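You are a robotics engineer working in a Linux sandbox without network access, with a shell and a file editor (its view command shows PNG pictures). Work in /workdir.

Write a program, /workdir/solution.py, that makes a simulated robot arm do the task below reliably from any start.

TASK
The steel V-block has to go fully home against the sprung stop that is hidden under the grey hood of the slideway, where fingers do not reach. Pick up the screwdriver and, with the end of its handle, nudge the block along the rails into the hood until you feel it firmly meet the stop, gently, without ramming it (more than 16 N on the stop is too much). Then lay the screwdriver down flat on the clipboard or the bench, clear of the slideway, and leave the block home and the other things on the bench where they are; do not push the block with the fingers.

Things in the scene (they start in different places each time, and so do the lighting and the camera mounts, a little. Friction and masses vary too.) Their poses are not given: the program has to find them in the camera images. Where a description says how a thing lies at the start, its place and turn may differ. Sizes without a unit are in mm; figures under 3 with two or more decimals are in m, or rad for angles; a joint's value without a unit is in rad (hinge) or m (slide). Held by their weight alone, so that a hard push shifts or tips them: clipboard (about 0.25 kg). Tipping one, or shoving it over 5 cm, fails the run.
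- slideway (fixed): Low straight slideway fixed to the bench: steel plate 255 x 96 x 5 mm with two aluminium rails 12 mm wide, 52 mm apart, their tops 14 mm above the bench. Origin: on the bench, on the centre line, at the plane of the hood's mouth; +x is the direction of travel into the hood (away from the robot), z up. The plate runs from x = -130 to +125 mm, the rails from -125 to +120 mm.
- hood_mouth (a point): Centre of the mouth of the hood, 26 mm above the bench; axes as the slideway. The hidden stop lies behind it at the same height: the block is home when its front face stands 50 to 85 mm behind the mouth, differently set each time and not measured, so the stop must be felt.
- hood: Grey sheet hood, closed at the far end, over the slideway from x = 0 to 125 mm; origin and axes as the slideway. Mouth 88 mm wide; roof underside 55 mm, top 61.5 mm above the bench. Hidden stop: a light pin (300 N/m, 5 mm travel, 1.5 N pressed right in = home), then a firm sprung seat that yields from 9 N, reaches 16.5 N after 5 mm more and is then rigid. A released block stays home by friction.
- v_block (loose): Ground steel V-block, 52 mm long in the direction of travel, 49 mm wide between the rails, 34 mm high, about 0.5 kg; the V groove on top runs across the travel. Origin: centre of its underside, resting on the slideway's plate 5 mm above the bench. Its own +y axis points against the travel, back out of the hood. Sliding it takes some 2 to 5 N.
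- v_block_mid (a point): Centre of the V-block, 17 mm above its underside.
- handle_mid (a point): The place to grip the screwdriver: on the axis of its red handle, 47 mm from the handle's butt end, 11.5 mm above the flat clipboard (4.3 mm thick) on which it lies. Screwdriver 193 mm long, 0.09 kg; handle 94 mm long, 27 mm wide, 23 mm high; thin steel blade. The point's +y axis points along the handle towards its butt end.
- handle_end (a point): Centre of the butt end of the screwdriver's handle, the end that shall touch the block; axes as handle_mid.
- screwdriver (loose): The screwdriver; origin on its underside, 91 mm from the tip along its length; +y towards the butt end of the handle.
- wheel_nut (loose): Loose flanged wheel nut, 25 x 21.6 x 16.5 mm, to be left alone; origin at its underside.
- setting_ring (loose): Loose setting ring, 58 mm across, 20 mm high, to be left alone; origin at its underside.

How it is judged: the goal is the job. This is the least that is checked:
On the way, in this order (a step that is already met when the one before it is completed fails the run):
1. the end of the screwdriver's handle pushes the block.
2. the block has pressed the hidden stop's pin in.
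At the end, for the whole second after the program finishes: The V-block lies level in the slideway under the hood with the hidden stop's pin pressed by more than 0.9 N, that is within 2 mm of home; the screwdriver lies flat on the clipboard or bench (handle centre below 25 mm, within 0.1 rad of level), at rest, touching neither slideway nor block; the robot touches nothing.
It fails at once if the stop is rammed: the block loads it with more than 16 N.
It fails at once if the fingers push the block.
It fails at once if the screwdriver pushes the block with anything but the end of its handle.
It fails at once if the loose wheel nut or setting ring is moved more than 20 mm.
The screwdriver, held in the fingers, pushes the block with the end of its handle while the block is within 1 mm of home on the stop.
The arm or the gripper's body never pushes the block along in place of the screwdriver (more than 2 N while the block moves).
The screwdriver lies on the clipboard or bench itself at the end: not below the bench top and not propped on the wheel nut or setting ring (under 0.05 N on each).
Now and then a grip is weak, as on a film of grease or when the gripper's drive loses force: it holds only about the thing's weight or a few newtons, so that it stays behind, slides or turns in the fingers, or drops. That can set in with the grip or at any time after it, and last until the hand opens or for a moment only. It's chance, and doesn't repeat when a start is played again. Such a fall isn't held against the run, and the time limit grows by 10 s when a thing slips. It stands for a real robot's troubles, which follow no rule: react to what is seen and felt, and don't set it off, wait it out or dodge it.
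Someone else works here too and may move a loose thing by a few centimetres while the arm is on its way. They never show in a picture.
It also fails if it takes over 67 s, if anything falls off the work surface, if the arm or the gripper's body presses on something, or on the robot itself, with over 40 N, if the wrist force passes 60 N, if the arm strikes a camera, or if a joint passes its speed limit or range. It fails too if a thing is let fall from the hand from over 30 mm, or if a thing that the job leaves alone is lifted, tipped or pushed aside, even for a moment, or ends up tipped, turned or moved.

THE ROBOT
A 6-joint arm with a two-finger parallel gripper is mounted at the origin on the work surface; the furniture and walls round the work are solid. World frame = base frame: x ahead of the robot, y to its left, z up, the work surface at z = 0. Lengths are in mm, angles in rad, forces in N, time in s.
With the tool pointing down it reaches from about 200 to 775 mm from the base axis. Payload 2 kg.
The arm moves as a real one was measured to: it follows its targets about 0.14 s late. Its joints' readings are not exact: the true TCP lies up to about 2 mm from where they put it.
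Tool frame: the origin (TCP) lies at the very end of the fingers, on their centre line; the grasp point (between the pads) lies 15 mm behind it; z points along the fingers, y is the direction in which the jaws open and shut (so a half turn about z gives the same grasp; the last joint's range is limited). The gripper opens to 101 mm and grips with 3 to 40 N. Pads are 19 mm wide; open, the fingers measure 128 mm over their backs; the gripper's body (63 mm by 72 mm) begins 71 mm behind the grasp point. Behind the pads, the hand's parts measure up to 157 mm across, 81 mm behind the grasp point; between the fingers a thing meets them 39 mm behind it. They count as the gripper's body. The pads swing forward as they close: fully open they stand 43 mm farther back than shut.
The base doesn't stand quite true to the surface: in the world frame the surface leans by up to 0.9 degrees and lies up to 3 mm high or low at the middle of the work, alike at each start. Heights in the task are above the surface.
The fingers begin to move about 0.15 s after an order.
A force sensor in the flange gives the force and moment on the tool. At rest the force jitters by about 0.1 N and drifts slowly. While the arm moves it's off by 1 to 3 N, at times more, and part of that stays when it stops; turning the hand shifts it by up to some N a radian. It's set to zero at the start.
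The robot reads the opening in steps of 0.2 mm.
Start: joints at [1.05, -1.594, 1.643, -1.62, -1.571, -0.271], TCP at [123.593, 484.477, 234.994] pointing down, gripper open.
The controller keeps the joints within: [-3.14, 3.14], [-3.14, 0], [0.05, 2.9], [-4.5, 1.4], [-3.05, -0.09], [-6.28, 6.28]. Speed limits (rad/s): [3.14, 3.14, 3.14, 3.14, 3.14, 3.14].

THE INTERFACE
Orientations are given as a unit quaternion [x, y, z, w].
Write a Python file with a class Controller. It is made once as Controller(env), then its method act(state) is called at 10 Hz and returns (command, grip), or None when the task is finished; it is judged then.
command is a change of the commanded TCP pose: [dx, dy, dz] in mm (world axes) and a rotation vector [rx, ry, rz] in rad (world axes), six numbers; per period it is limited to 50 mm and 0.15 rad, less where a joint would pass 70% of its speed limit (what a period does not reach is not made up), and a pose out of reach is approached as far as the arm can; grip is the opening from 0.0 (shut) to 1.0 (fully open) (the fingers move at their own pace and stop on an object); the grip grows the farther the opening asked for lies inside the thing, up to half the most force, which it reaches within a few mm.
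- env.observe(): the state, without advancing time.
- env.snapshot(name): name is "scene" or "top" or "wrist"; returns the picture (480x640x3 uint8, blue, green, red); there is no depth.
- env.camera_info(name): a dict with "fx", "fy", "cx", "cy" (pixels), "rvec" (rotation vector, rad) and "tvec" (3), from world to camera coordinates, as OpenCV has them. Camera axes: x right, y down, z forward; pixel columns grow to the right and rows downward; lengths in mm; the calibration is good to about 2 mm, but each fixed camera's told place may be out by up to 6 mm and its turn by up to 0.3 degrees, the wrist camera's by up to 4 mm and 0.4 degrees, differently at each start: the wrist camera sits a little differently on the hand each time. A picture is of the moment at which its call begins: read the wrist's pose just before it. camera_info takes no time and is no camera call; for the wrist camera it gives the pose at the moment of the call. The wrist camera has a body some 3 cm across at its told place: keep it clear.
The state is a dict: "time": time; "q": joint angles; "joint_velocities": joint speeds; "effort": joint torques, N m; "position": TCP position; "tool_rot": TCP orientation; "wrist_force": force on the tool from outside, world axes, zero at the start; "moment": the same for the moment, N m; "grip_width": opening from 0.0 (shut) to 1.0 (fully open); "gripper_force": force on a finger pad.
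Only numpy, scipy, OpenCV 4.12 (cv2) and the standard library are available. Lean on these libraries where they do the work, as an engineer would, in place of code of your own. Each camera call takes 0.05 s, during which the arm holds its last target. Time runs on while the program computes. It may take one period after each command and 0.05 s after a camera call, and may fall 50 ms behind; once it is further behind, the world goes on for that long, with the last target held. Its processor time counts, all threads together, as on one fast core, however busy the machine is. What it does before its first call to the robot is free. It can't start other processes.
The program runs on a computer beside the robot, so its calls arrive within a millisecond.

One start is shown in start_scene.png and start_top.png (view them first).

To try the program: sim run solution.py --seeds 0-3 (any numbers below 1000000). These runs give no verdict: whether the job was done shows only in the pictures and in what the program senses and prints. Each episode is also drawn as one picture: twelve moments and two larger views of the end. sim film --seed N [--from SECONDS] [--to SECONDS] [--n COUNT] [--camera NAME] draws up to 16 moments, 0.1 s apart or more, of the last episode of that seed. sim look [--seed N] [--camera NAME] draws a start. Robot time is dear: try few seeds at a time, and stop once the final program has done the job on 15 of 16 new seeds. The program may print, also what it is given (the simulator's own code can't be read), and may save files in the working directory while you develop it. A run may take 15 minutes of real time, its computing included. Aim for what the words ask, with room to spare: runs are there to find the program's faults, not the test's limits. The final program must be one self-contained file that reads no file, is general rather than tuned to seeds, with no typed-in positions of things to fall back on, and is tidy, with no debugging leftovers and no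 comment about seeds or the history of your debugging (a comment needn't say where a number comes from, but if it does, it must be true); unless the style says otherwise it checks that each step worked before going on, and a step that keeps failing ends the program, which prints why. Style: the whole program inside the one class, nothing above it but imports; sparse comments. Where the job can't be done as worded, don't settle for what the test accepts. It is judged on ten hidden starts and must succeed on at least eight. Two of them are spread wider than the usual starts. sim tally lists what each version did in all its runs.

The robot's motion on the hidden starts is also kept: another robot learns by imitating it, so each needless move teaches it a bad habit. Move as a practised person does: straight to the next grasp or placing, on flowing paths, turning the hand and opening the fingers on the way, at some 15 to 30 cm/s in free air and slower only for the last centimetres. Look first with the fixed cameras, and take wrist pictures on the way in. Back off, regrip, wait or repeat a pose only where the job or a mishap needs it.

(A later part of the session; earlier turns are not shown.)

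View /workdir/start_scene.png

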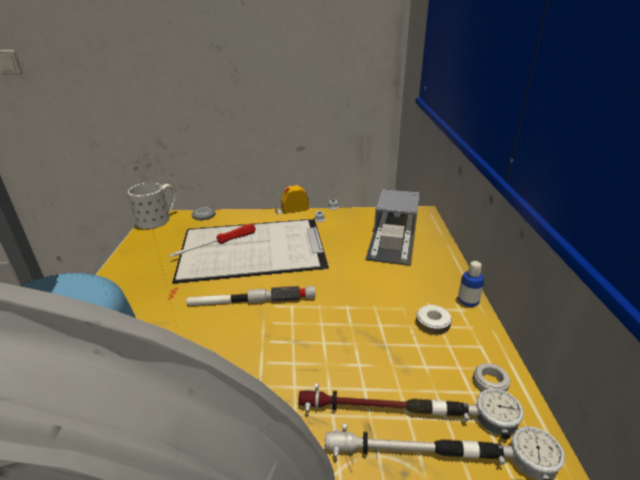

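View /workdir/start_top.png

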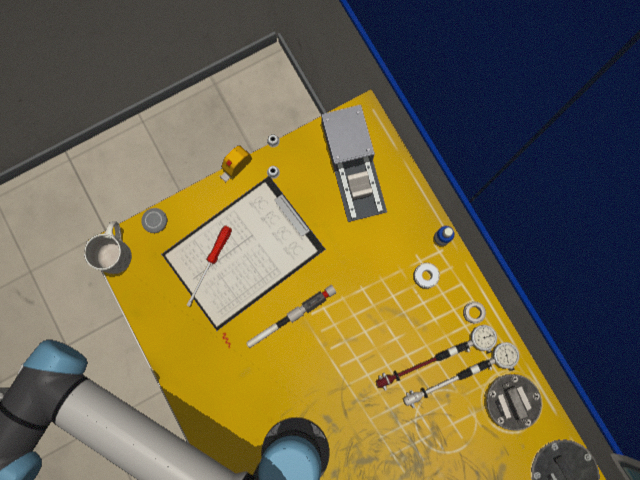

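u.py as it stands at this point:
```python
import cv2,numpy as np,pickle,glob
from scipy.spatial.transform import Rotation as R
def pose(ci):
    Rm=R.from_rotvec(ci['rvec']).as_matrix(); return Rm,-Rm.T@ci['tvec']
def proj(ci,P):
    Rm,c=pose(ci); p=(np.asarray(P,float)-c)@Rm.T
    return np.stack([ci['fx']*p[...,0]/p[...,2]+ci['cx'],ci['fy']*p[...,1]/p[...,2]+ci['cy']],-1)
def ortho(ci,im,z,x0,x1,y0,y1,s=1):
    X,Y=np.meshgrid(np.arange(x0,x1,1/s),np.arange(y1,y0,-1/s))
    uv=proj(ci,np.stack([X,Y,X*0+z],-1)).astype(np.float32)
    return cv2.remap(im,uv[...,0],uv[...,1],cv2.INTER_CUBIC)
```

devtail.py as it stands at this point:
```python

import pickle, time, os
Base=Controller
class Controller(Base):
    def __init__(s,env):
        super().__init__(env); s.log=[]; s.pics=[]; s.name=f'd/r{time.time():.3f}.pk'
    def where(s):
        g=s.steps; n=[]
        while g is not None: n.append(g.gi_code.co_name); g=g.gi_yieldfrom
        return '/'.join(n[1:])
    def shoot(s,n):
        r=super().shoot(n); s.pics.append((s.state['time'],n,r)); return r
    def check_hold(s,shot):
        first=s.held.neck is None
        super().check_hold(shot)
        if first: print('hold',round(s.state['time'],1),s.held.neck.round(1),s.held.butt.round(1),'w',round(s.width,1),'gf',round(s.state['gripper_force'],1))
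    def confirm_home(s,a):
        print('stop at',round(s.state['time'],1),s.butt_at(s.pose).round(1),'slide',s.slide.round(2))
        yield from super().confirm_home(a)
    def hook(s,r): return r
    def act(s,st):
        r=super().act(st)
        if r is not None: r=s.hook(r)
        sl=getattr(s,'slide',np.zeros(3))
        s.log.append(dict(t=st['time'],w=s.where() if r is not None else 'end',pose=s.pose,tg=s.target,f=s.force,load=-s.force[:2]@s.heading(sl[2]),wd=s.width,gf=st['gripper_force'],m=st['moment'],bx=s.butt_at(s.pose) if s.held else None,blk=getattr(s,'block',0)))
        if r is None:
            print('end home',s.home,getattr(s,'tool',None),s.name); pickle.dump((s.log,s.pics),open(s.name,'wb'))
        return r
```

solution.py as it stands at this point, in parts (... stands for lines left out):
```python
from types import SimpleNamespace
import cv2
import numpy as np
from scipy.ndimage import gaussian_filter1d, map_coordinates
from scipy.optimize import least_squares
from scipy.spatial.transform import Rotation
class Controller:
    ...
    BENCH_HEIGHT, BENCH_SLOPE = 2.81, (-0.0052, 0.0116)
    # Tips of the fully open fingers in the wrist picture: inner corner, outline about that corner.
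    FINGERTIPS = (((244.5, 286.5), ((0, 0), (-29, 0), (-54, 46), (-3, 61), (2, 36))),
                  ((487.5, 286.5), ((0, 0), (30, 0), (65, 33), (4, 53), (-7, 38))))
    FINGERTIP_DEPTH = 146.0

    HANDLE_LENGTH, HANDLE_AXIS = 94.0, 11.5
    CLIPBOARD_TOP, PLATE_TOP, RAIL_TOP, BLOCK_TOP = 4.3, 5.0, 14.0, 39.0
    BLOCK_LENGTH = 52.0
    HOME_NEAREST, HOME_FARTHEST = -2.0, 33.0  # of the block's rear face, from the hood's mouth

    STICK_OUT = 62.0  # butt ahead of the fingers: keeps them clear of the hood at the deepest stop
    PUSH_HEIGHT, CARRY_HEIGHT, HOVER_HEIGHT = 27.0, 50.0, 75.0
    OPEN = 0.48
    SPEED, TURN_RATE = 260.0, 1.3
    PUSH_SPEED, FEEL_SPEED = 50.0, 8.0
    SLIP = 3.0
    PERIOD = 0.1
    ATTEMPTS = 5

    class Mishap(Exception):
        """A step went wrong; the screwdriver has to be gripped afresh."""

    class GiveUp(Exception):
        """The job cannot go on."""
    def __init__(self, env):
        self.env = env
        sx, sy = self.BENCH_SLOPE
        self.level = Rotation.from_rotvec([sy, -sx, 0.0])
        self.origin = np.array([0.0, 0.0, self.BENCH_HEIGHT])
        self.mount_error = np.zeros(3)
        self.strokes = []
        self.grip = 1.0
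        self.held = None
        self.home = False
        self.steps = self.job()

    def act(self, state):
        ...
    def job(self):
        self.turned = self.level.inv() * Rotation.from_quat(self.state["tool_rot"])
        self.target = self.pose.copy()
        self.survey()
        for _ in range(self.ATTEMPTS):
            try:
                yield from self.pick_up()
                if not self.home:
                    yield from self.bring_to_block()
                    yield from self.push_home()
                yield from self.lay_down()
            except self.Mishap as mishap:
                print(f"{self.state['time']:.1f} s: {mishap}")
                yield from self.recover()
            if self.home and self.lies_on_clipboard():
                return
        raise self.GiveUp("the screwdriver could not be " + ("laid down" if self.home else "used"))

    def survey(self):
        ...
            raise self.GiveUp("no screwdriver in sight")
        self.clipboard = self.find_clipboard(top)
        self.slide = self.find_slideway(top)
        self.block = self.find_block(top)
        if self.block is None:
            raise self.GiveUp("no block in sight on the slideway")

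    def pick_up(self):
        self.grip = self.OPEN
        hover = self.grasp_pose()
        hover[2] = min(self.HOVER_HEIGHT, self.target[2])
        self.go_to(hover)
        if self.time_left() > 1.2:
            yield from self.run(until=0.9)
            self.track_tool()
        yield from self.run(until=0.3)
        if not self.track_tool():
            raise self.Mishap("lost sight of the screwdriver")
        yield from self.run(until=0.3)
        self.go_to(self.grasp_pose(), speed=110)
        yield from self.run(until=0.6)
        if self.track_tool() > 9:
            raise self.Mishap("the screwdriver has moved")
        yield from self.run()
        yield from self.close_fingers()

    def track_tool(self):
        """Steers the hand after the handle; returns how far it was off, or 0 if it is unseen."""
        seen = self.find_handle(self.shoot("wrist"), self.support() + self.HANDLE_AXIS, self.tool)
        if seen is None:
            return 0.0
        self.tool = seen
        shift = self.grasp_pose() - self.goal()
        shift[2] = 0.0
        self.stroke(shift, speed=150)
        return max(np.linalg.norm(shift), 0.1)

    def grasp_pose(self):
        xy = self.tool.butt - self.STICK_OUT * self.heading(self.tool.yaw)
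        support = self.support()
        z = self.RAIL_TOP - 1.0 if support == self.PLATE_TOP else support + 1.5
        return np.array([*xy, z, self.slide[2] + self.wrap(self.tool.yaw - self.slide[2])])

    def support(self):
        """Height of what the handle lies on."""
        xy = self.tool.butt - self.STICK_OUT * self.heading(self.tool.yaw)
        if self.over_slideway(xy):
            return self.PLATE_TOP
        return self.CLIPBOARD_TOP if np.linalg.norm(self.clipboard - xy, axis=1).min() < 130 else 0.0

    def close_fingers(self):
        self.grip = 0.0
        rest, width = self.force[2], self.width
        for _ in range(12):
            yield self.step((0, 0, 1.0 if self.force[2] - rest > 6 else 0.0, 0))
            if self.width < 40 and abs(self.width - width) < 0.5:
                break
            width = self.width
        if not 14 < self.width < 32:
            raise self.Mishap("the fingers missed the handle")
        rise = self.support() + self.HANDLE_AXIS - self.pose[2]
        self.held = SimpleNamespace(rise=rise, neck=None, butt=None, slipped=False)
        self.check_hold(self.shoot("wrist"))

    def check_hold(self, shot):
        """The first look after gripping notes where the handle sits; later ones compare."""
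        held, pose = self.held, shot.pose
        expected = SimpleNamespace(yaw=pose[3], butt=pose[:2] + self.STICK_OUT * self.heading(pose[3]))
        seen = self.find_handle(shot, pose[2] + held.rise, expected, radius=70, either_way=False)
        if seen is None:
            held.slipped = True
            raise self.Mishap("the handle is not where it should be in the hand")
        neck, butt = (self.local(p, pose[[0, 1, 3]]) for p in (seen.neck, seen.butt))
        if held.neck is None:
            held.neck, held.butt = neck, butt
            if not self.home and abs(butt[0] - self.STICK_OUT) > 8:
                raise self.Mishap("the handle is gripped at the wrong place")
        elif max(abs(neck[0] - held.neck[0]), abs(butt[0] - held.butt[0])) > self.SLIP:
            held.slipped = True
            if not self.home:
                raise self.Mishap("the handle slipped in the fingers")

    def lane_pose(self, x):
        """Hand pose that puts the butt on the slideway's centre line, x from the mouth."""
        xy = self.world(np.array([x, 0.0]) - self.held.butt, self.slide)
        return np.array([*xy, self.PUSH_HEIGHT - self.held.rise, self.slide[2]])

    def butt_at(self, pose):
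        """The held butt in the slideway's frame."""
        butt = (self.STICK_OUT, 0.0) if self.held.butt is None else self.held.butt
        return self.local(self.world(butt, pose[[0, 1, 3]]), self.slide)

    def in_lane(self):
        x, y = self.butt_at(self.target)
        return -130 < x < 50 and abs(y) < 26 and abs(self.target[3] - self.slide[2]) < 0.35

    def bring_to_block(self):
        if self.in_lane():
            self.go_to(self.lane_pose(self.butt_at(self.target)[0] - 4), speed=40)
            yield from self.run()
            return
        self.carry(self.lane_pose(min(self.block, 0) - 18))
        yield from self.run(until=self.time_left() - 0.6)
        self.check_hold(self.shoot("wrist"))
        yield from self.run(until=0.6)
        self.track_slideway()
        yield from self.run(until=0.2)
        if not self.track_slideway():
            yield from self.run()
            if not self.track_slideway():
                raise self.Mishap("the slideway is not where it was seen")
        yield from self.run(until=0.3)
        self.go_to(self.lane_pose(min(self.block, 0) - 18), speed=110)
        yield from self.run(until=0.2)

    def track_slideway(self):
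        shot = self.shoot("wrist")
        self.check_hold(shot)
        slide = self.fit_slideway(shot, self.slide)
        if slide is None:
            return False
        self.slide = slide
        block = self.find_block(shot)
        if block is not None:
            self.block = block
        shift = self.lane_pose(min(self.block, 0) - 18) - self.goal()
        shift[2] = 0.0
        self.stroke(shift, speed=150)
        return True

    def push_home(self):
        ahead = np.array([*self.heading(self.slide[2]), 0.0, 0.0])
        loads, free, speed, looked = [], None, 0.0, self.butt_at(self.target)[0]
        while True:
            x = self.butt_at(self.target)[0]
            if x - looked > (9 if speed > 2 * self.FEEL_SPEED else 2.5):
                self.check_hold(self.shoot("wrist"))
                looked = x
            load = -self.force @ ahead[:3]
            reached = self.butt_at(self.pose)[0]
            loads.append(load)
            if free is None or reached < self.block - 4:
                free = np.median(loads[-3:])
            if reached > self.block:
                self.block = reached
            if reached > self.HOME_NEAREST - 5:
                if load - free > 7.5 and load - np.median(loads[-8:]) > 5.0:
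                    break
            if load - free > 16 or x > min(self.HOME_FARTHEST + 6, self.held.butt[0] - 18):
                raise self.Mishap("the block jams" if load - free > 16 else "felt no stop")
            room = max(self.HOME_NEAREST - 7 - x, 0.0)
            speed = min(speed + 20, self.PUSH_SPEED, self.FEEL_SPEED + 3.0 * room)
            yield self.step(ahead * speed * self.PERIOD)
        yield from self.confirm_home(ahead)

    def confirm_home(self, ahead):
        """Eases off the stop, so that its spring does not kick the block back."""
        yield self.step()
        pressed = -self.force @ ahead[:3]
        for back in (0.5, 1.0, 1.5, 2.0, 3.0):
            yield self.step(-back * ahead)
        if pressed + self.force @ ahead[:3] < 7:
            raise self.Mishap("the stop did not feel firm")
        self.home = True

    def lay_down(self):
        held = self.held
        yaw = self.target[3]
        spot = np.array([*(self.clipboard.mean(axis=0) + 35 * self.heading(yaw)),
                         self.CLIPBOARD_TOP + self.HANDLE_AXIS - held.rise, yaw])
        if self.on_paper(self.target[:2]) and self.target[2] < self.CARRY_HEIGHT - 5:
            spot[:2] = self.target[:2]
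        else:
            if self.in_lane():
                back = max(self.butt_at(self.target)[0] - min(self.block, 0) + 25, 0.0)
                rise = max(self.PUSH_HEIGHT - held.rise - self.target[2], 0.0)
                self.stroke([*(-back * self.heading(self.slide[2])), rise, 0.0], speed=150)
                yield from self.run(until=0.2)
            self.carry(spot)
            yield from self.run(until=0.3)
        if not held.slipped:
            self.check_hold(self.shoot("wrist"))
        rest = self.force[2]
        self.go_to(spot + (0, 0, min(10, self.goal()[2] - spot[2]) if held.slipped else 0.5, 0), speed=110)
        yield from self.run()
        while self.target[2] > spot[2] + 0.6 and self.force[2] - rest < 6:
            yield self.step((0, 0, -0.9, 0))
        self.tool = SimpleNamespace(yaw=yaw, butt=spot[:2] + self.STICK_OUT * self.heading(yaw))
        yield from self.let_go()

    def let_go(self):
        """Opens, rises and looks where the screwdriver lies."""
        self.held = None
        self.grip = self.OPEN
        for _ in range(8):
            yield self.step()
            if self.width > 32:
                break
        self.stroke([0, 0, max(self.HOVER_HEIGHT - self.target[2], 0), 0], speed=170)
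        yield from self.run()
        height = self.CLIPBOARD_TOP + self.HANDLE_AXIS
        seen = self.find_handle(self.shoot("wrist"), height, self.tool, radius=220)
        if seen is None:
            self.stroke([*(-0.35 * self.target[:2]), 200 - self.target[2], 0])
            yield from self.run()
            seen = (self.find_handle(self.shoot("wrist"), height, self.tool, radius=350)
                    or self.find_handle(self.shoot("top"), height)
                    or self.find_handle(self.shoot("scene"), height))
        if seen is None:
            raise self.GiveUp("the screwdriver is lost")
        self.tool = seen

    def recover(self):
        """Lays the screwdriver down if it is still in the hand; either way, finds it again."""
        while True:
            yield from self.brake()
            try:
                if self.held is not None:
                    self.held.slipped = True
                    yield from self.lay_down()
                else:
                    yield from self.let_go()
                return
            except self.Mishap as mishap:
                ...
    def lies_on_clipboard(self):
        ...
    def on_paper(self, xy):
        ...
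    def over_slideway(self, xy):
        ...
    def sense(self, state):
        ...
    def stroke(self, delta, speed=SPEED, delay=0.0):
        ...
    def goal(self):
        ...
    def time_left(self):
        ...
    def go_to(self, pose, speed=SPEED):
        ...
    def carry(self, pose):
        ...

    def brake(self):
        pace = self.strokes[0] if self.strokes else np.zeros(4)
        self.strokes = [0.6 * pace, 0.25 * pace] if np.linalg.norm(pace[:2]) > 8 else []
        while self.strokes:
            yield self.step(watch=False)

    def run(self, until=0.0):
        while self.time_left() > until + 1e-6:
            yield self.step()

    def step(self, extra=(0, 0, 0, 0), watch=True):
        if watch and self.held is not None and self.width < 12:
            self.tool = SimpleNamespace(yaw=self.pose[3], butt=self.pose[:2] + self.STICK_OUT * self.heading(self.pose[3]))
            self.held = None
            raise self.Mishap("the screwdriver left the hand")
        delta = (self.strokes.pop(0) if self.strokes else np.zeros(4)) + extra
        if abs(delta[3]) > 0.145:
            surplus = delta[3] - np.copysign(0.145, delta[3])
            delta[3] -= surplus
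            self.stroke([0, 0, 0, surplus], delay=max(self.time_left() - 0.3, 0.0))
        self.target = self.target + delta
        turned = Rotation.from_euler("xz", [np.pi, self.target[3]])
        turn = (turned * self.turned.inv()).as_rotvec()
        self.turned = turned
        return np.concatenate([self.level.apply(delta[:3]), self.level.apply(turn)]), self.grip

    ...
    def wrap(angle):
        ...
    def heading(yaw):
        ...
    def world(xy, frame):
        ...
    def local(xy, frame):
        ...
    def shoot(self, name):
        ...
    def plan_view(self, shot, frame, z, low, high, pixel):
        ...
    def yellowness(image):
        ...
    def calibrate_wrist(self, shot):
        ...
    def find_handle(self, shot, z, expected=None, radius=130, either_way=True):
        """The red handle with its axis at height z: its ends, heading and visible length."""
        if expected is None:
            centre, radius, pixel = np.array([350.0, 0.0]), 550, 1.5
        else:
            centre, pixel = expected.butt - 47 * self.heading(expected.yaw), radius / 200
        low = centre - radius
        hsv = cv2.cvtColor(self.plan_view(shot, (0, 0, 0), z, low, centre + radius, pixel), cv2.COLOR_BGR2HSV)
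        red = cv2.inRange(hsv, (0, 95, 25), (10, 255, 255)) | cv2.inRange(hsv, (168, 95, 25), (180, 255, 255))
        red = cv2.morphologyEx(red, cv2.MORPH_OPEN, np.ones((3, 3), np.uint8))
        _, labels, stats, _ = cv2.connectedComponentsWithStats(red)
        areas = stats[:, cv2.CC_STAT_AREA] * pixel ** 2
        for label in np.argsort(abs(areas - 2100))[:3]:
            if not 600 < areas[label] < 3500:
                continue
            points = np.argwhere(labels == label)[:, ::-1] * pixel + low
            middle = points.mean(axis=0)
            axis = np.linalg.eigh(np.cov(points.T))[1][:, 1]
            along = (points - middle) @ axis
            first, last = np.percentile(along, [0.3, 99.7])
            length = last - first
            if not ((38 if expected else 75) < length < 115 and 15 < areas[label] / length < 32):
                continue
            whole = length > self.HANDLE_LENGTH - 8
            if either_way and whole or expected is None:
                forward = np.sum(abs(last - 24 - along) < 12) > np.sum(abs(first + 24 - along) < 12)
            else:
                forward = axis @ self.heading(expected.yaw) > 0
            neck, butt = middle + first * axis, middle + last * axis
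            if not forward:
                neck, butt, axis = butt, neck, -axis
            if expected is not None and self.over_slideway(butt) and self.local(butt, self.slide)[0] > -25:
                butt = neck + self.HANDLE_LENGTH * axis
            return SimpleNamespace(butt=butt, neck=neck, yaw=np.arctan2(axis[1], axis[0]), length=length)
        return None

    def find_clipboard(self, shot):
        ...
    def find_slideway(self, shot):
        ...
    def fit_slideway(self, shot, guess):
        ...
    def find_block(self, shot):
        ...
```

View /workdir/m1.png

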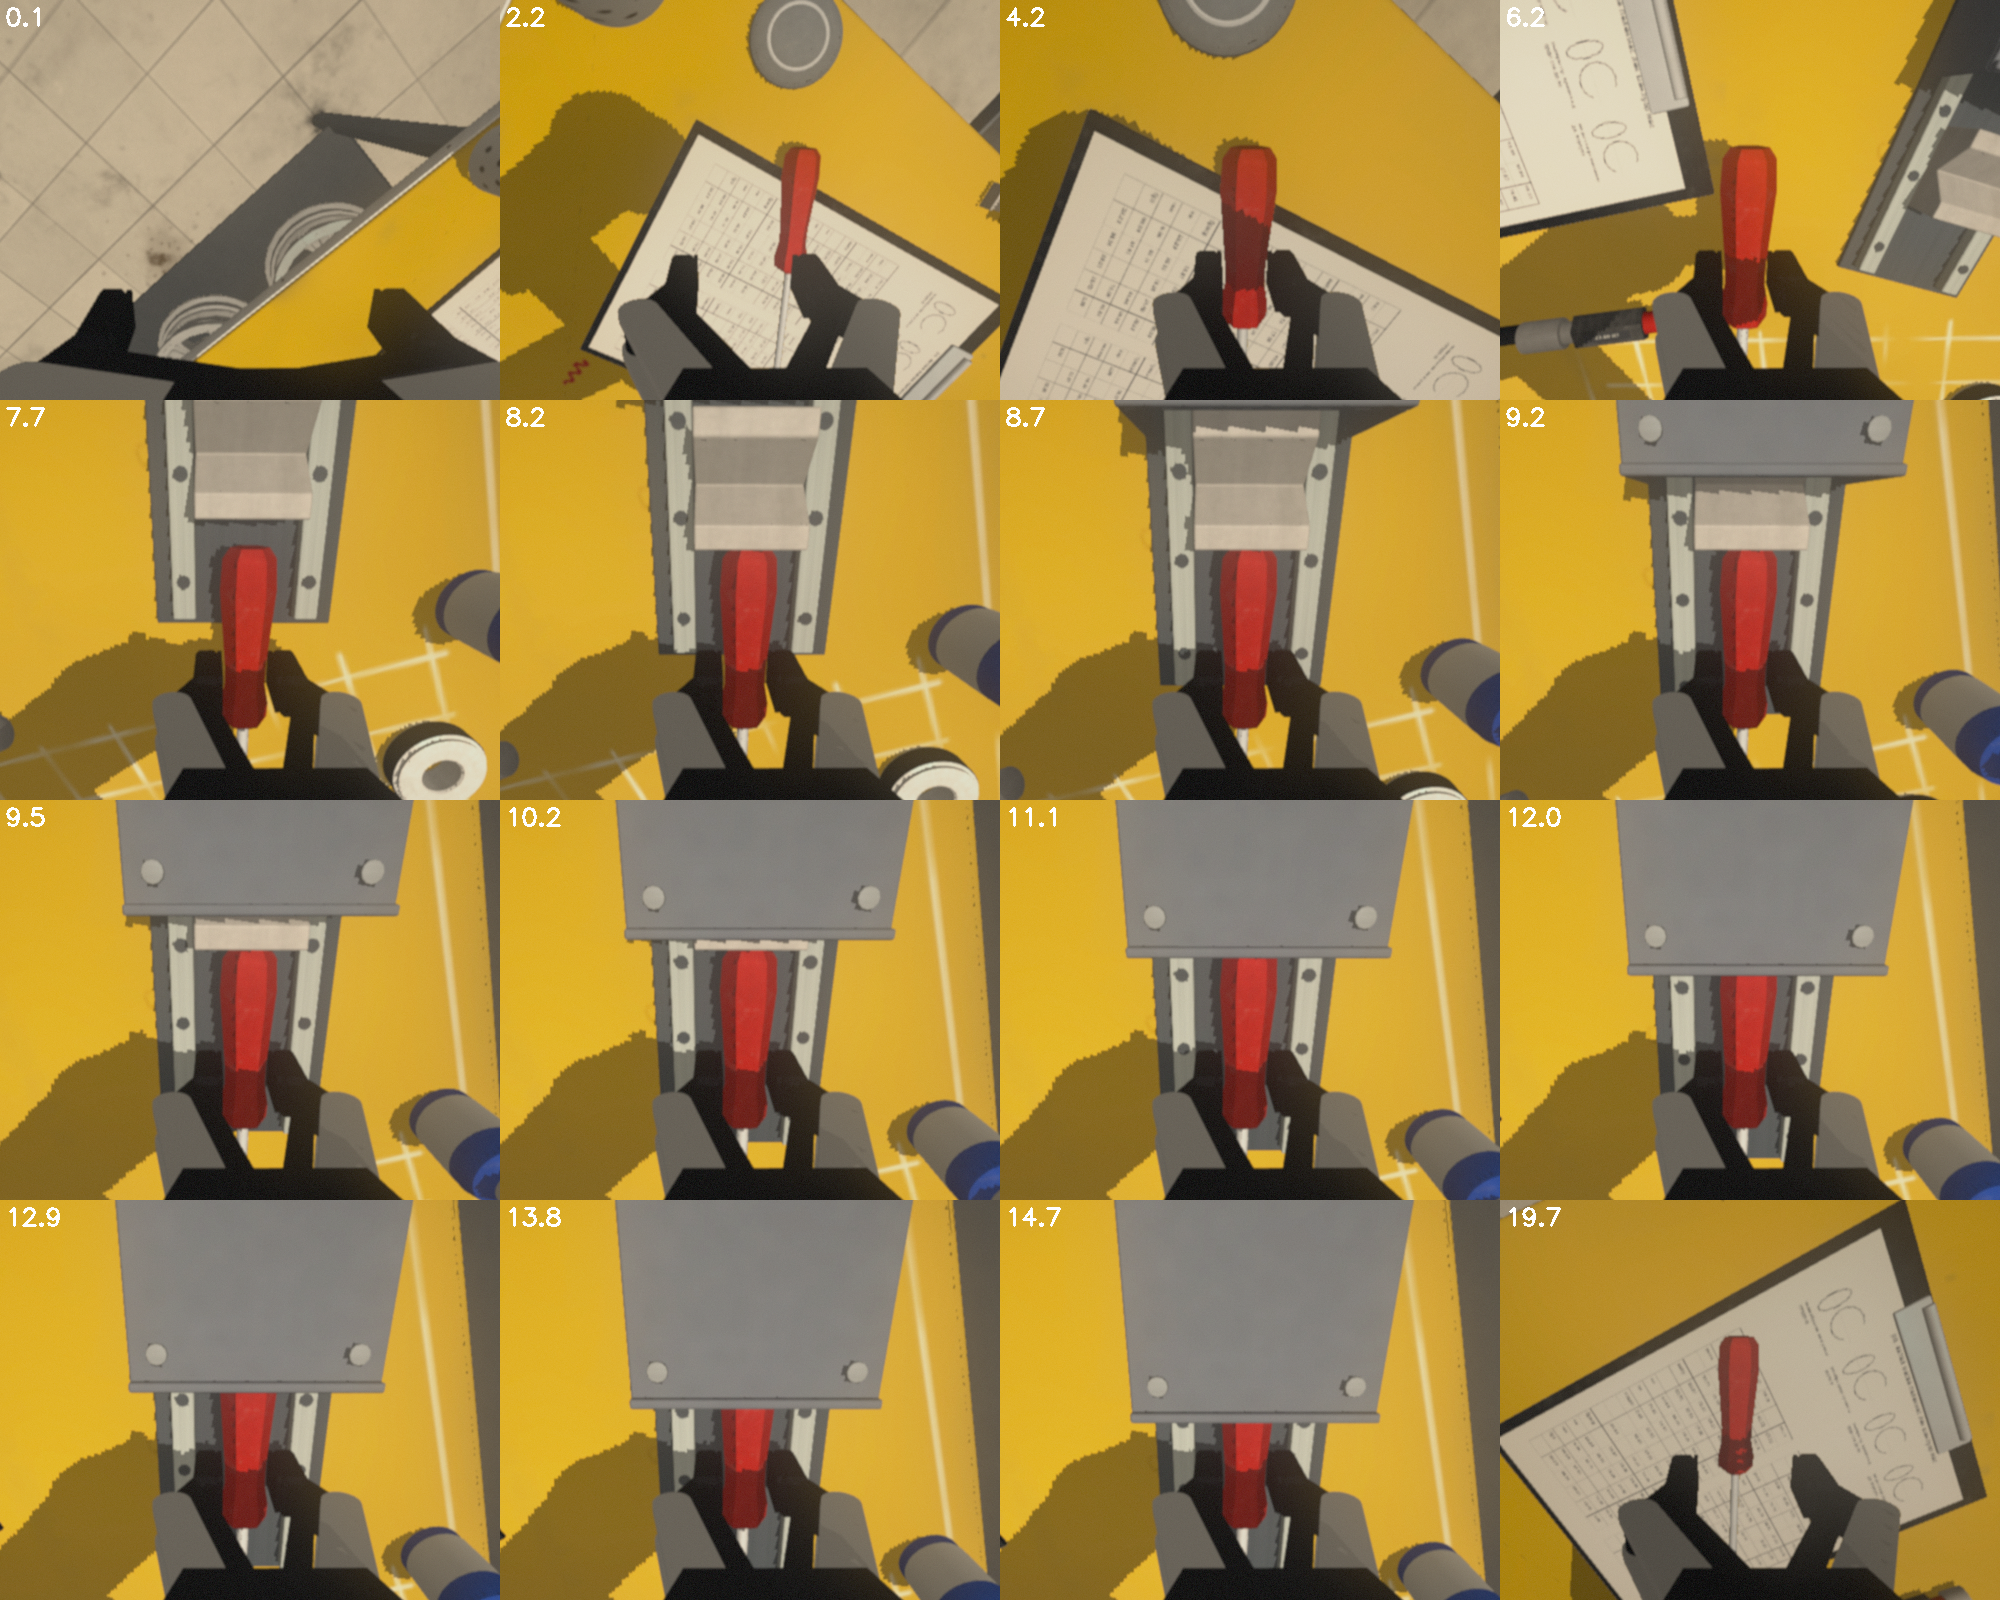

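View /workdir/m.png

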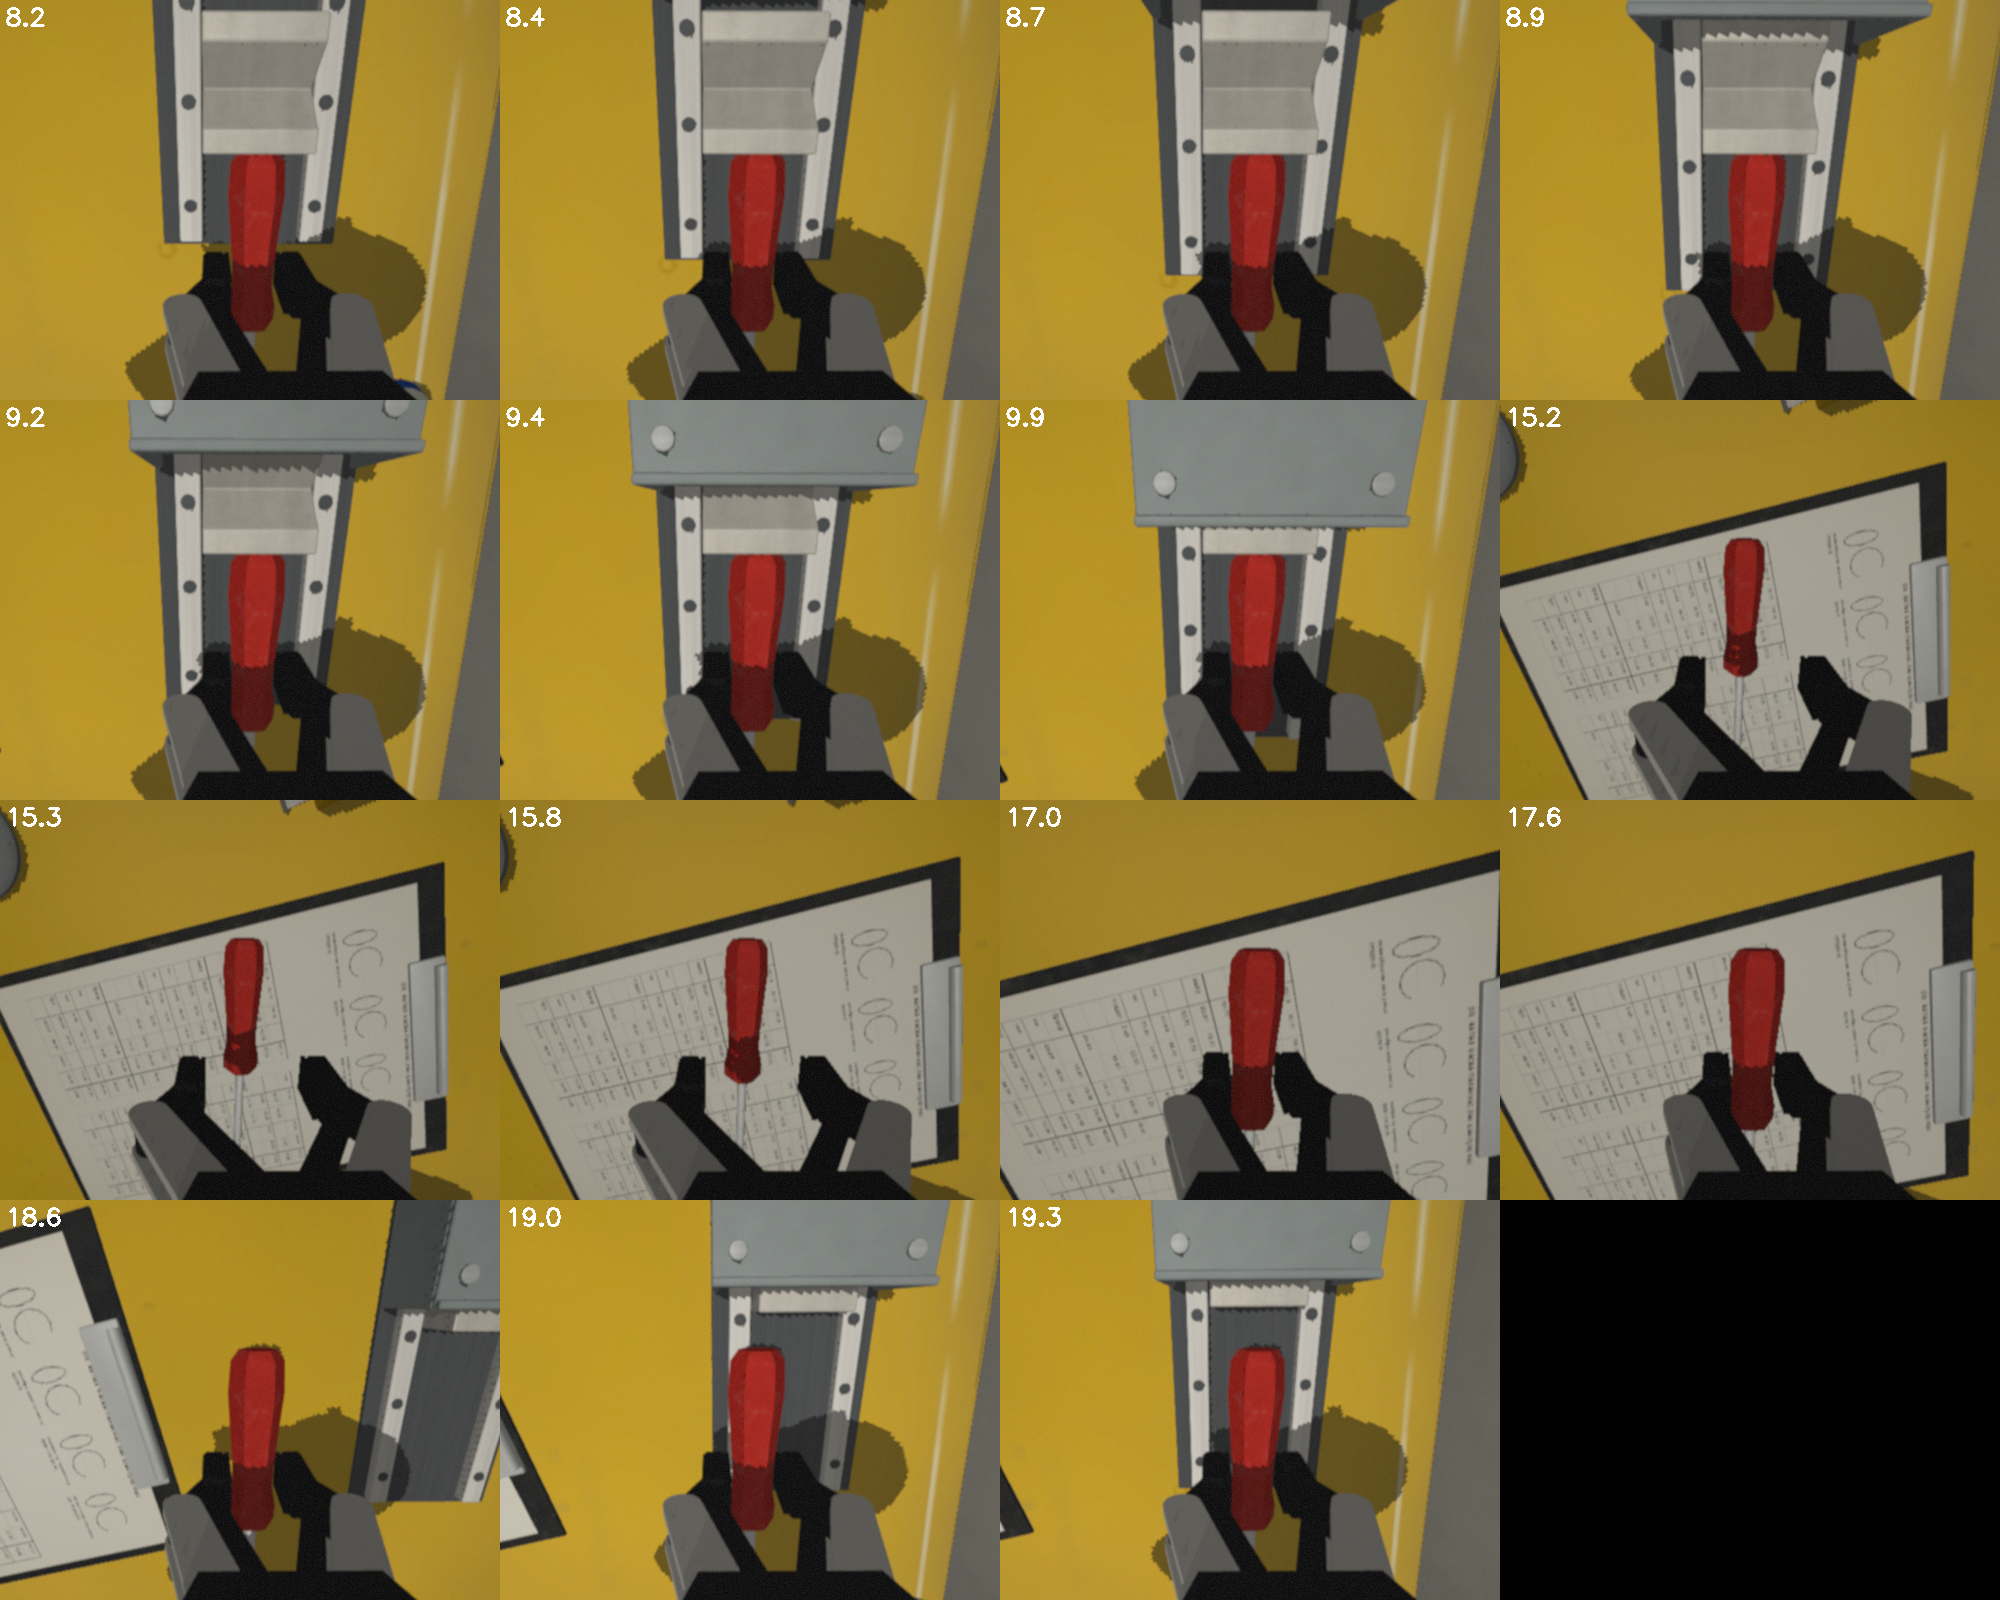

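```bash
cd /workdir; cat > ed.py <<'E'
import re
s=open('solution.py').read()
def method(name,new):
    global s
    m=re.search(r'    def '+name+r'\(.*?\n(?=\n    (def |# ----|@static))',s,re.S); assert m,name
    s=s[:m.start()]+new.lstrip('\n')+s[m.end():]
def rep(a,b):
    global s
    assert s.count(a)==1,(a,s.count(a)); s=s.replace(a,b)
def save(): open('solution.py','w').write(s)
E
cat > e1.py <<'E'
import ed
from ed import method,rep
method('pick_up','''
    def pick_up(self):
        self.grip = self.OPEN
        if not self.straddles_handle():
            hover = self.grasp_pose()
            hover[2] = self.HOVER_HEIGHT
            self.go_to(hover)
            yield from self.run_within(50, turn=0.3)
            self.track_tool()
        for _ in range(3):
            yield from self.run_within(30, turn=0.2)
            self.go_to(self.grasp_pose(), speed=110)
            while self.strokes and self.target[2] > 48:
                yield self.step()
            if self.track_tool() < 9:
                break
            self.stop_descent()
            yield from self.run_within(5, turn=0.05)
        else:
            raise self.Mishap("cannot line up with the handle")
        yield from self.run(until=0.1)
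        yield from self.close_fingers()

    def straddles_handle(self):
        grasp = self.grasp_pose()
        along, across = self.local(grasp[:2], self.target[[0, 1, 3]])
        return abs(along) < 40 and abs(across) < 6 and abs(grasp[3] - self.target[3]) < 0.12
''')
method('track_tool','''
    def track_tool(self):
        """Steers the hand after the handle; returns how far off its course was."""
        seen = self.find_handle(self.shoot("wrist"), self.support() + self.HANDLE_AXIS, self.tool)
        if seen is None:
            return np.inf
        self.tool = seen
        return self.steer(self.grasp_pose())
''')
method('grasp_pose','''
    def grasp_pose(self):
        xy = self.tool.butt - self.STICK_OUT * self.heading(self.tool.yaw)
        support = self.support()
        # At the handle's width the fingertips stand about 2 mm behind the TCP.
        z = self.RAIL_TOP - 1.3 if support == self.PLATE_TOP else support + 1.5
        return np.array([*xy, z, self.slide[2] + self.wrap(self.tool.yaw - self.slide[2])])
''')
method('close_fingers','''
    def close_fingers(self):
        self.grip = 0.0
        rest = self.force[2]
        for _ in range(12):
            yield self.step((0, 0, 1.0 if self.force[2] - rest > 12 else 0.0, 0))
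            if self.width < 12 or self.state["gripper_force"] > self.FIRM_GRIP:
                break
        if not 14 < self.width < 32:
            raise self.Mishap("the fingers missed the handle")
        if self.state["gripper_force"] < self.FIRM_GRIP:
            raise self.Mishap("the grip is weak")
        rise = self.support() + self.HANDLE_AXIS - self.target[2]
        self.held = SimpleNamespace(rise=rise, neck=None, butt=None, slipped=False)
        self.check_hold(self.shoot("wrist"))
''')
method('check_hold','''
    def check_hold(self, shot):
        """The first look after gripping notes where the handle sits; later ones compare."""
        held, pose = self.held, shot.pose
        seen = self.find_handle(shot, pose[2] + held.rise, self.handle_under(pose), radius=70, either_way=False)
        if seen is None:
            fault = "the handle is not where it should be in the hand"
        else:
            neck, butt = (self.local(p, pose[[0, 1, 3]]) for p in (seen.neck, seen.butt))
            if held.neck is None:
                held.neck, held.butt = neck, butt
                askew = not seen.hooded and abs(seen.length - self.HANDLE_LENGTH) > 3.5
                fault = (askew or abs(butt[0] - self.STICK_OUT) > 6) and "the handle sits badly in the fingers"
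            else:
                moved = max(abs(neck[0] - held.neck[0]), 0.0 if seen.hooded else abs(butt[0] - held.butt[0]))
                fault = moved > self.SLIP and "the handle slipped in the fingers"
        if fault:
            held.slipped = True
            if not self.home:
                raise self.Mishap(fault)

    def handle_under(self, pose):
        return SimpleNamespace(yaw=pose[3], butt=pose[:2] + self.STICK_OUT * self.heading(pose[3]))
''')
method('bring_to_block','''
    def behind_block(self):
        # The plate's rear end must be in view until the wrist camera has measured the slideway.
        return self.lane_pose(min(self.block, 0 if self.slide_measured else -60) - 18)

    def bring_to_block(self):
        if self.in_lane() and self.slide_measured:
            self.go_to(self.lane_pose(self.butt_at(self.target)[0] - 4), speed=40)
            yield from self.run()
            return
        self.carry(self.behind_block())
        for _ in range(5):
            yield self.step()
        self.check_hold(self.shoot("wrist"))
        yield from self.run_within(120, turn=0.5)
        self.track_slideway()
        yield from self.run_within(35, turn=0.12)
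        self.go_to(self.behind_block(), speed=110)
        yield self.step()
        if self.track_slideway() > 12 or not self.slide_measured:
            self.stop_descent()
            yield from self.run()
            self.track_slideway()
            if not self.slide_measured:
                raise self.Mishap("the slideway is not where it was seen")
            self.go_to(self.behind_block(), speed=110)
        yield from self.run(until=0.3)
''')
method('track_slideway','''
    def track_slideway(self):
        """Steers the butt to behind the block; returns how far off its course was."""
        shot = self.shoot("wrist")
        self.check_hold(shot)
        slide = self.fit_slideway(shot, self.slide)
        if slide is not None:
            self.slide, self.slide_measured = slide, True
        block = self.find_block(shot) if self.slide_measured else None
        if block is not None:
            self.block = block
        return self.steer(self.behind_block())
''')
method('push_home','''
    def push_home(self):
        ahead = np.array([*self.heading(self.slide[2]), 0.0, 0.0])
        for _ in range(3):
            yield from self.push_until_firm(ahead)
            yield self.step()
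            pressed = self.force @ -ahead[:3]
            # Ease off slowly, so that the sprung seat does not kick the block back.
            for back in (0.5, 1.0, 1.5, 2.0, 3.0):
                yield self.step(-back * ahead)
            if pressed - self.force @ -ahead[:3] > self.FIRM_LOAD + 1:
                self.home = True
                return
        raise self.Mishap("the stop does not feel firm")

    def push_until_firm(self, ahead):
        """Briskly to where the stop may begin, then slowly until the load steps up."""
        loads, speed, looked = [], 0.0, self.butt_at(self.target)[0]
        while True:
            x = self.butt_at(self.target)[0]
            if x - looked > (9 if speed > 2 * self.FEEL_SPEED else 2.5):
                self.check_hold(self.shoot("wrist"))
                looked = x
            reached = self.butt_at(self.pose)[0]
            loads.append(self.force @ -ahead[:3])
            if len(loads) < 3 or reached < self.block - 4:
                unloaded = np.median(loads[-3:])
            self.block = max(self.block, reached)
            load, rise = loads[-1] - unloaded, loads[-1] - np.median(loads[-12:])
            if reached > self.HOME_NEAREST - 5 and load > self.FIRM_LOAD and (rise > 5.5 or load > 13):
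                return
            if load > 15:
                raise self.Mishap("the block jams")
            if x > self.HOME_FARTHEST + 7:
                raise self.Mishap("felt no stop")
            room = max(self.HOME_NEAREST - 6 - x, 0.0)
            speed = min(speed + 20, self.PUSH_SPEED, self.FEEL_SPEED + 4.0 * room)
            yield self.step(ahead * speed * self.PERIOD)
''')
method('confirm_home','XXX\n'); rep('XXX\n\n','')
method('lay_down','''
    def lay_down(self):
        held, yaw = self.held, self.target[3]
        spot = np.array([*(self.clipboard.mean(axis=0) + 35 * self.heading(yaw)),
                         self.CLIPBOARD_TOP + self.HANDLE_AXIS - held.rise + 0.5, yaw])
        if self.on_paper(self.target[:2]) and not self.home:
            spot[:2] = self.target[:2]
        else:
            if self.in_lane():
                yield from self.back_out()
            self.carry(spot)
            yield from self.run_within(35)
        if not held.slipped:
            self.check_hold(self.shoot("wrist"))
        if held.slipped:
            yield from self.run()
            rest = self.force[2]
            while self.target[2] > spot[2] and self.force[2] - rest < 7:
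                gap = self.target[2] - spot[2]
                yield self.step((0, 0, -np.clip(0.3 * (gap - 7), 0.9, 6.0), 0))
        else:
            self.go_to(spot, speed=110)
            yield from self.run()
        self.tool = self.handle_under(spot)
        yield from self.let_go()

    def back_out(self):
        """Draws the butt straight back until it is clear of the hood and the block."""
        clear = min(self.block, 0) - 4
        back = max(self.butt_at(self.target)[0] - clear + 22, 0.0)
        rise = max(self.PUSH_HEIGHT - self.held.rise - self.target[2], 0.0)
        self.stroke([*(-back * self.heading(self.slide[2])), rise, 0.0], speed=150)
        while self.strokes and self.butt_at(self.target)[0] > clear:
            yield self.step()
''')
method('let_go','''
    def let_go(self):
        """Opens the fingers and, unless the handle can be gripped again right there, rises."""
        self.held = None
        self.grip = self.OPEN
        for _ in range(10):
            yield self.step()
            if self.width > (28 if self.home else 45):
                break
        if not self.home and self.look_for_tool("wrist", 220) and self.straddles_handle():
            return
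        self.stroke([0, 0, max(self.HOVER_HEIGHT - self.target[2], 0), 0], speed=170)
        yield from self.run()
        if self.look_for_tool("wrist", 220):
            return
        self.stroke([0, 0, 220 - self.target[2], 0])
        self.stroke([*(-0.3 * self.target[:2]), 0, 0], delay=0.3)
        yield from self.run()
        if not (self.look_for_tool("wrist", 350) or self.look_for_tool("top") or self.look_for_tool("scene")):
            raise self.GiveUp("the screwdriver is lost")

    def look_for_tool(self, camera, radius=None):
        """Looks within the radius of where the screwdriver was last, or all over the bench."""
        height = self.CLIPBOARD_TOP + self.HANDLE_AXIS
        seen = self.find_handle(self.shoot(camera), height, self.tool if radius else None, radius)
        if seen is not None:
            self.tool = seen
        return seen is not None
''')
method('carry','''
    def steer(self, pose):
        """Bends the course towards the pose, leaving the height alone; returns by how much."""
        shift = (pose - self.goal()) * (1, 1, 0, 1)
        self.stroke(shift, speed=150)
        return np.linalg.norm(shift[:2]) + 30 * abs(shift[3])

    def stop_descent(self):
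        for delta in self.strokes:
            delta[2] = 0.0

    def carry(self, pose):
        """Lifts and travels to above the pose; higher past the hood or if the blade swings far."""
        start = self.goal()
        x, y = np.transpose([self.butt_at(on_way) for on_way in np.linspace(start, pose, 20)])
        past_hood = np.any((x > -10) & (abs(y) < 70))
        height = self.CARRY_HEIGHT + max(12 * abs(pose[3] - start[3]), 25 * past_hood)
        self.stroke([0, 0, height - start[2], 0], speed=140)
        self.stroke((pose - start) * (1, 1, 0, 1), delay=0.3 if start[2] < self.RAIL_TOP or past_hood else 0.1)
''')
method('run','''
    def run(self, until=0.0):
        while self.time_left() > until + 1e-6:
            yield self.step()

    def run_within(self, distance, turn=np.inf):
        while self.strokes:
            left = self.goal() - self.target
            if np.linalg.norm(left[:2]) < distance and abs(left[3]) < turn:
                return
            yield self.step()
''')
rep('''SimpleNamespace(yaw=self.pose[3], butt=self.pose[:2] + self.STICK_OUT * self.heading(self.pose[3]))''','self.handle_under(self.pose)')
rep('''        if abs(delta[3]) > 0.145:
            surplus = delta[3] - np.copysign(0.145, delta[3])
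            delta[3] -= surplus
            self.stroke([0, 0, 0, surplus], delay=max(self.time_left() - 0.3, 0.0))
''','''        surplus = delta[3] - np.clip(delta[3], -self.MOST_TURN, self.MOST_TURN)
        if surplus:
            delta[3] -= surplus
            self.stroke([0, 0, 0, surplus])
''')
rep("    PERIOD = 0.1\n","    FIRM_GRIP, FIRM_LOAD = 8.0, 7.5\n    PERIOD, MOST_TURN = 0.1, 0.145\n")
rep("        self.home = False\n","        self.slide_measured = False\n        self.home = False\n")
rep('''        hsv = cv2.cvtColor(self.plan_view(shot, (0, 0, 0), z, low, centre + radius, pixel), cv2.COLOR_BGR2HSV)
        red = cv2.inRange(hsv, (0, 95, 25), (10, 255, 255)) | cv2.inRange(hsv, (168, 95, 25), (180, 255, 255))
''','''        view = cv2.GaussianBlur(self.plan_view(shot, (0, 0, 0), z, low, centre + radius, pixel), (0, 0), 0.5 / pixel)
        hsv = cv2.cvtColor(view, cv2.COLOR_BGR2HSV)
        red = cv2.inRange(hsv, (0, 100, 35), (10, 255, 255)) | cv2.inRange(hsv, (168, 100, 35), (180, 255, 255))
''')
rep('''            if expected is not None and self.over_slideway(butt) and self.local(butt, self.slide)[0] > -25:
''','''            hooded = expected is not None and self.over_slideway(butt) and self.local(butt, self.slide)[0] > -22
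            if hooded:
''')
rep("length=length)","length=length, hooded=hooded)")
rep("    BLOCK_LENGTH = 52.0\n","")
ed.save()
E
python3 e1.py; python3 - <<'E'
s=open('/workdir/devtail.py').read()
a=s.index('    def confirm_home'); b=s.index('    def hook')
s=s[:a]+'''    def push_until_firm(s,a):
        n=len(s.log)
        yield from super().push_until_firm(a)
        s.mark=(n,len(s.log))
        print('stop at',round(s.state['time'],1),s.butt_at(s.pose).round(1),'slide',s.slide.round(2).tolist())
    def push_home(s):
        yield from super().push_home()
        L=[l['load'] for l in s.log[s.mark[0]:]]; k=s.mark[1]-s.mark[0]
        print('  free %.1f slide %.1f peak %.1f -> on stop %.1f'%(L[-1],np.median(L[max(k-22,0):k-8]),max(L),max(L)-np.median(L[max(k-22,0):k-8])))
'''+s[b:]
s=s.replace("getattr(s,'tool',None)","getattr(getattr(s,'tool',None),'length',0)")
open('/workdir/devtail.py','w').write(s)
E
cat > off2.py <<'E'
from u import *
import sys
from solution import Controller
np.set_printoptions(precision=1,suppress=True,linewidth=170)
for f in sys.argv[1:]:
    log,pics=pickle.load(open(f,'rb')); c=Controller(None); c.slide=np.array([0,0,0.])
    T=np.array([l['t'] for l in log]); o=[]
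    for t,n,s in pics:
        l=log[np.searchsorted(T,t+1e-6)-1]
        if n=='wrist' and l['bx'] is not None:
            h=c.find_handle(s,s.pose[2]+10,c.handle_under(s.pose),70,False)
            o.append([c.local(p,s.pose[[0,1,3]])[0] for p in (h.neck,h.butt)] if h else [0,0])
    print(np.array(o).T)
E
python3 off2.py d/r*; python3 off.py | head -10
```

```text
[[-33.7 -33.7 -33.6 -33.1 -33.2 -33.1 -33.1 -33.1 -33.2 -33.1 -33.1 -33.6 -33.6 -33.6 -33.6 -33.6 -33.6 -33.6 -33.5 -33.5 -33.6 -33.6 -33.6 -33.7 -33.2]
 [ 62.2  62.4  62.2  63.3  63.3  63.3  61.4  61.4  61.4  61.4  61.4  61.4  61.4  61.4  61.5  58.1  54.1  50.1  46.   42.   38.   34.   30.1  27.   62.6]]
[[-34.7 -34.7 -35.  -34.7 -34.7 -34.7 -34.7 -34.7 -34.7 -34.7 -34.7 -34.6 -34.8 -33.4 -33.5 -34.  -34.1 -34.1 -33.3 -33.3 -33.7 -33.8 -33.8 -33.4 -33.3 -33.6 -33.8
  -33.8 -33.4 -33.3 -33.6 -33.8 -33.8]
 [ 62.4  62.   61.9  62.5  62.4  62.4  60.   60.   60.   60.   60.   60.   60.   62.3  62.3  62.5  63.   63.1  62.4  62.6  62.6  63.1  63.1  62.3  62.4  62.6  63.1
   63.2  62.3  62.6  62.6  63.1  63.1]]
0.09 [ 2.41  1.99 -0.6 ] [517.97 225.7 ] -29 92 [453.41 133.14] [ 677.3  -136.42    0.42] -82.0
0.09 [-1.46  1.46 -0.  ] [496.7  286.58] 66 93 [445.14 140.35] [ 580.75 -180.48    0.18] -75.0
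0.09 [ 1.42 -0.04 -1.78] [452.03  93.97] -136 92 [448.97 126.51] [ 556.84 -141.52    0.09] -73.0
0.09 [2.04 2.68 1.21] [501.58 271.37] 31 92 [455.12 134.4 ] [ 633.08 -150.02    0.11] -84.0
0.09 [ 1.37 -1.78  2.44] [455.81 284.28] 53 95 [443.76 133.23] [ 511.16 -164.15    0.06] -63.0
0.08 [ 2.29 -3.33 -0.  ] [528.79 246.65] 47 91 [448.64 131.56] [ 567.83 -146.59    0.35] -64.0
0.09 [ 2.48  0.61 -2.94] [515.92 184.36] 41 93 [450.15 129.67] [ 612.87 -100.74    0.21] -67.0
0.09 [ 0.06  0.25 -1.19] [542.7  157.43] -21 91 [451.66 132.91] [ 581.26 -109.      0.17] -90.0
0.09 [ 2.94 -0.16 -1.19] [564.67 129.5 ] -8 91 [457.38 134.64] [ 668.86 -137.3     0.12] -83.0
0.09 [-0.08  1.16 -0.6 ] [538.48 192.33] 3 92 [448.58 130.67] [ 528.85 -156.64    0.31] -73.0
```

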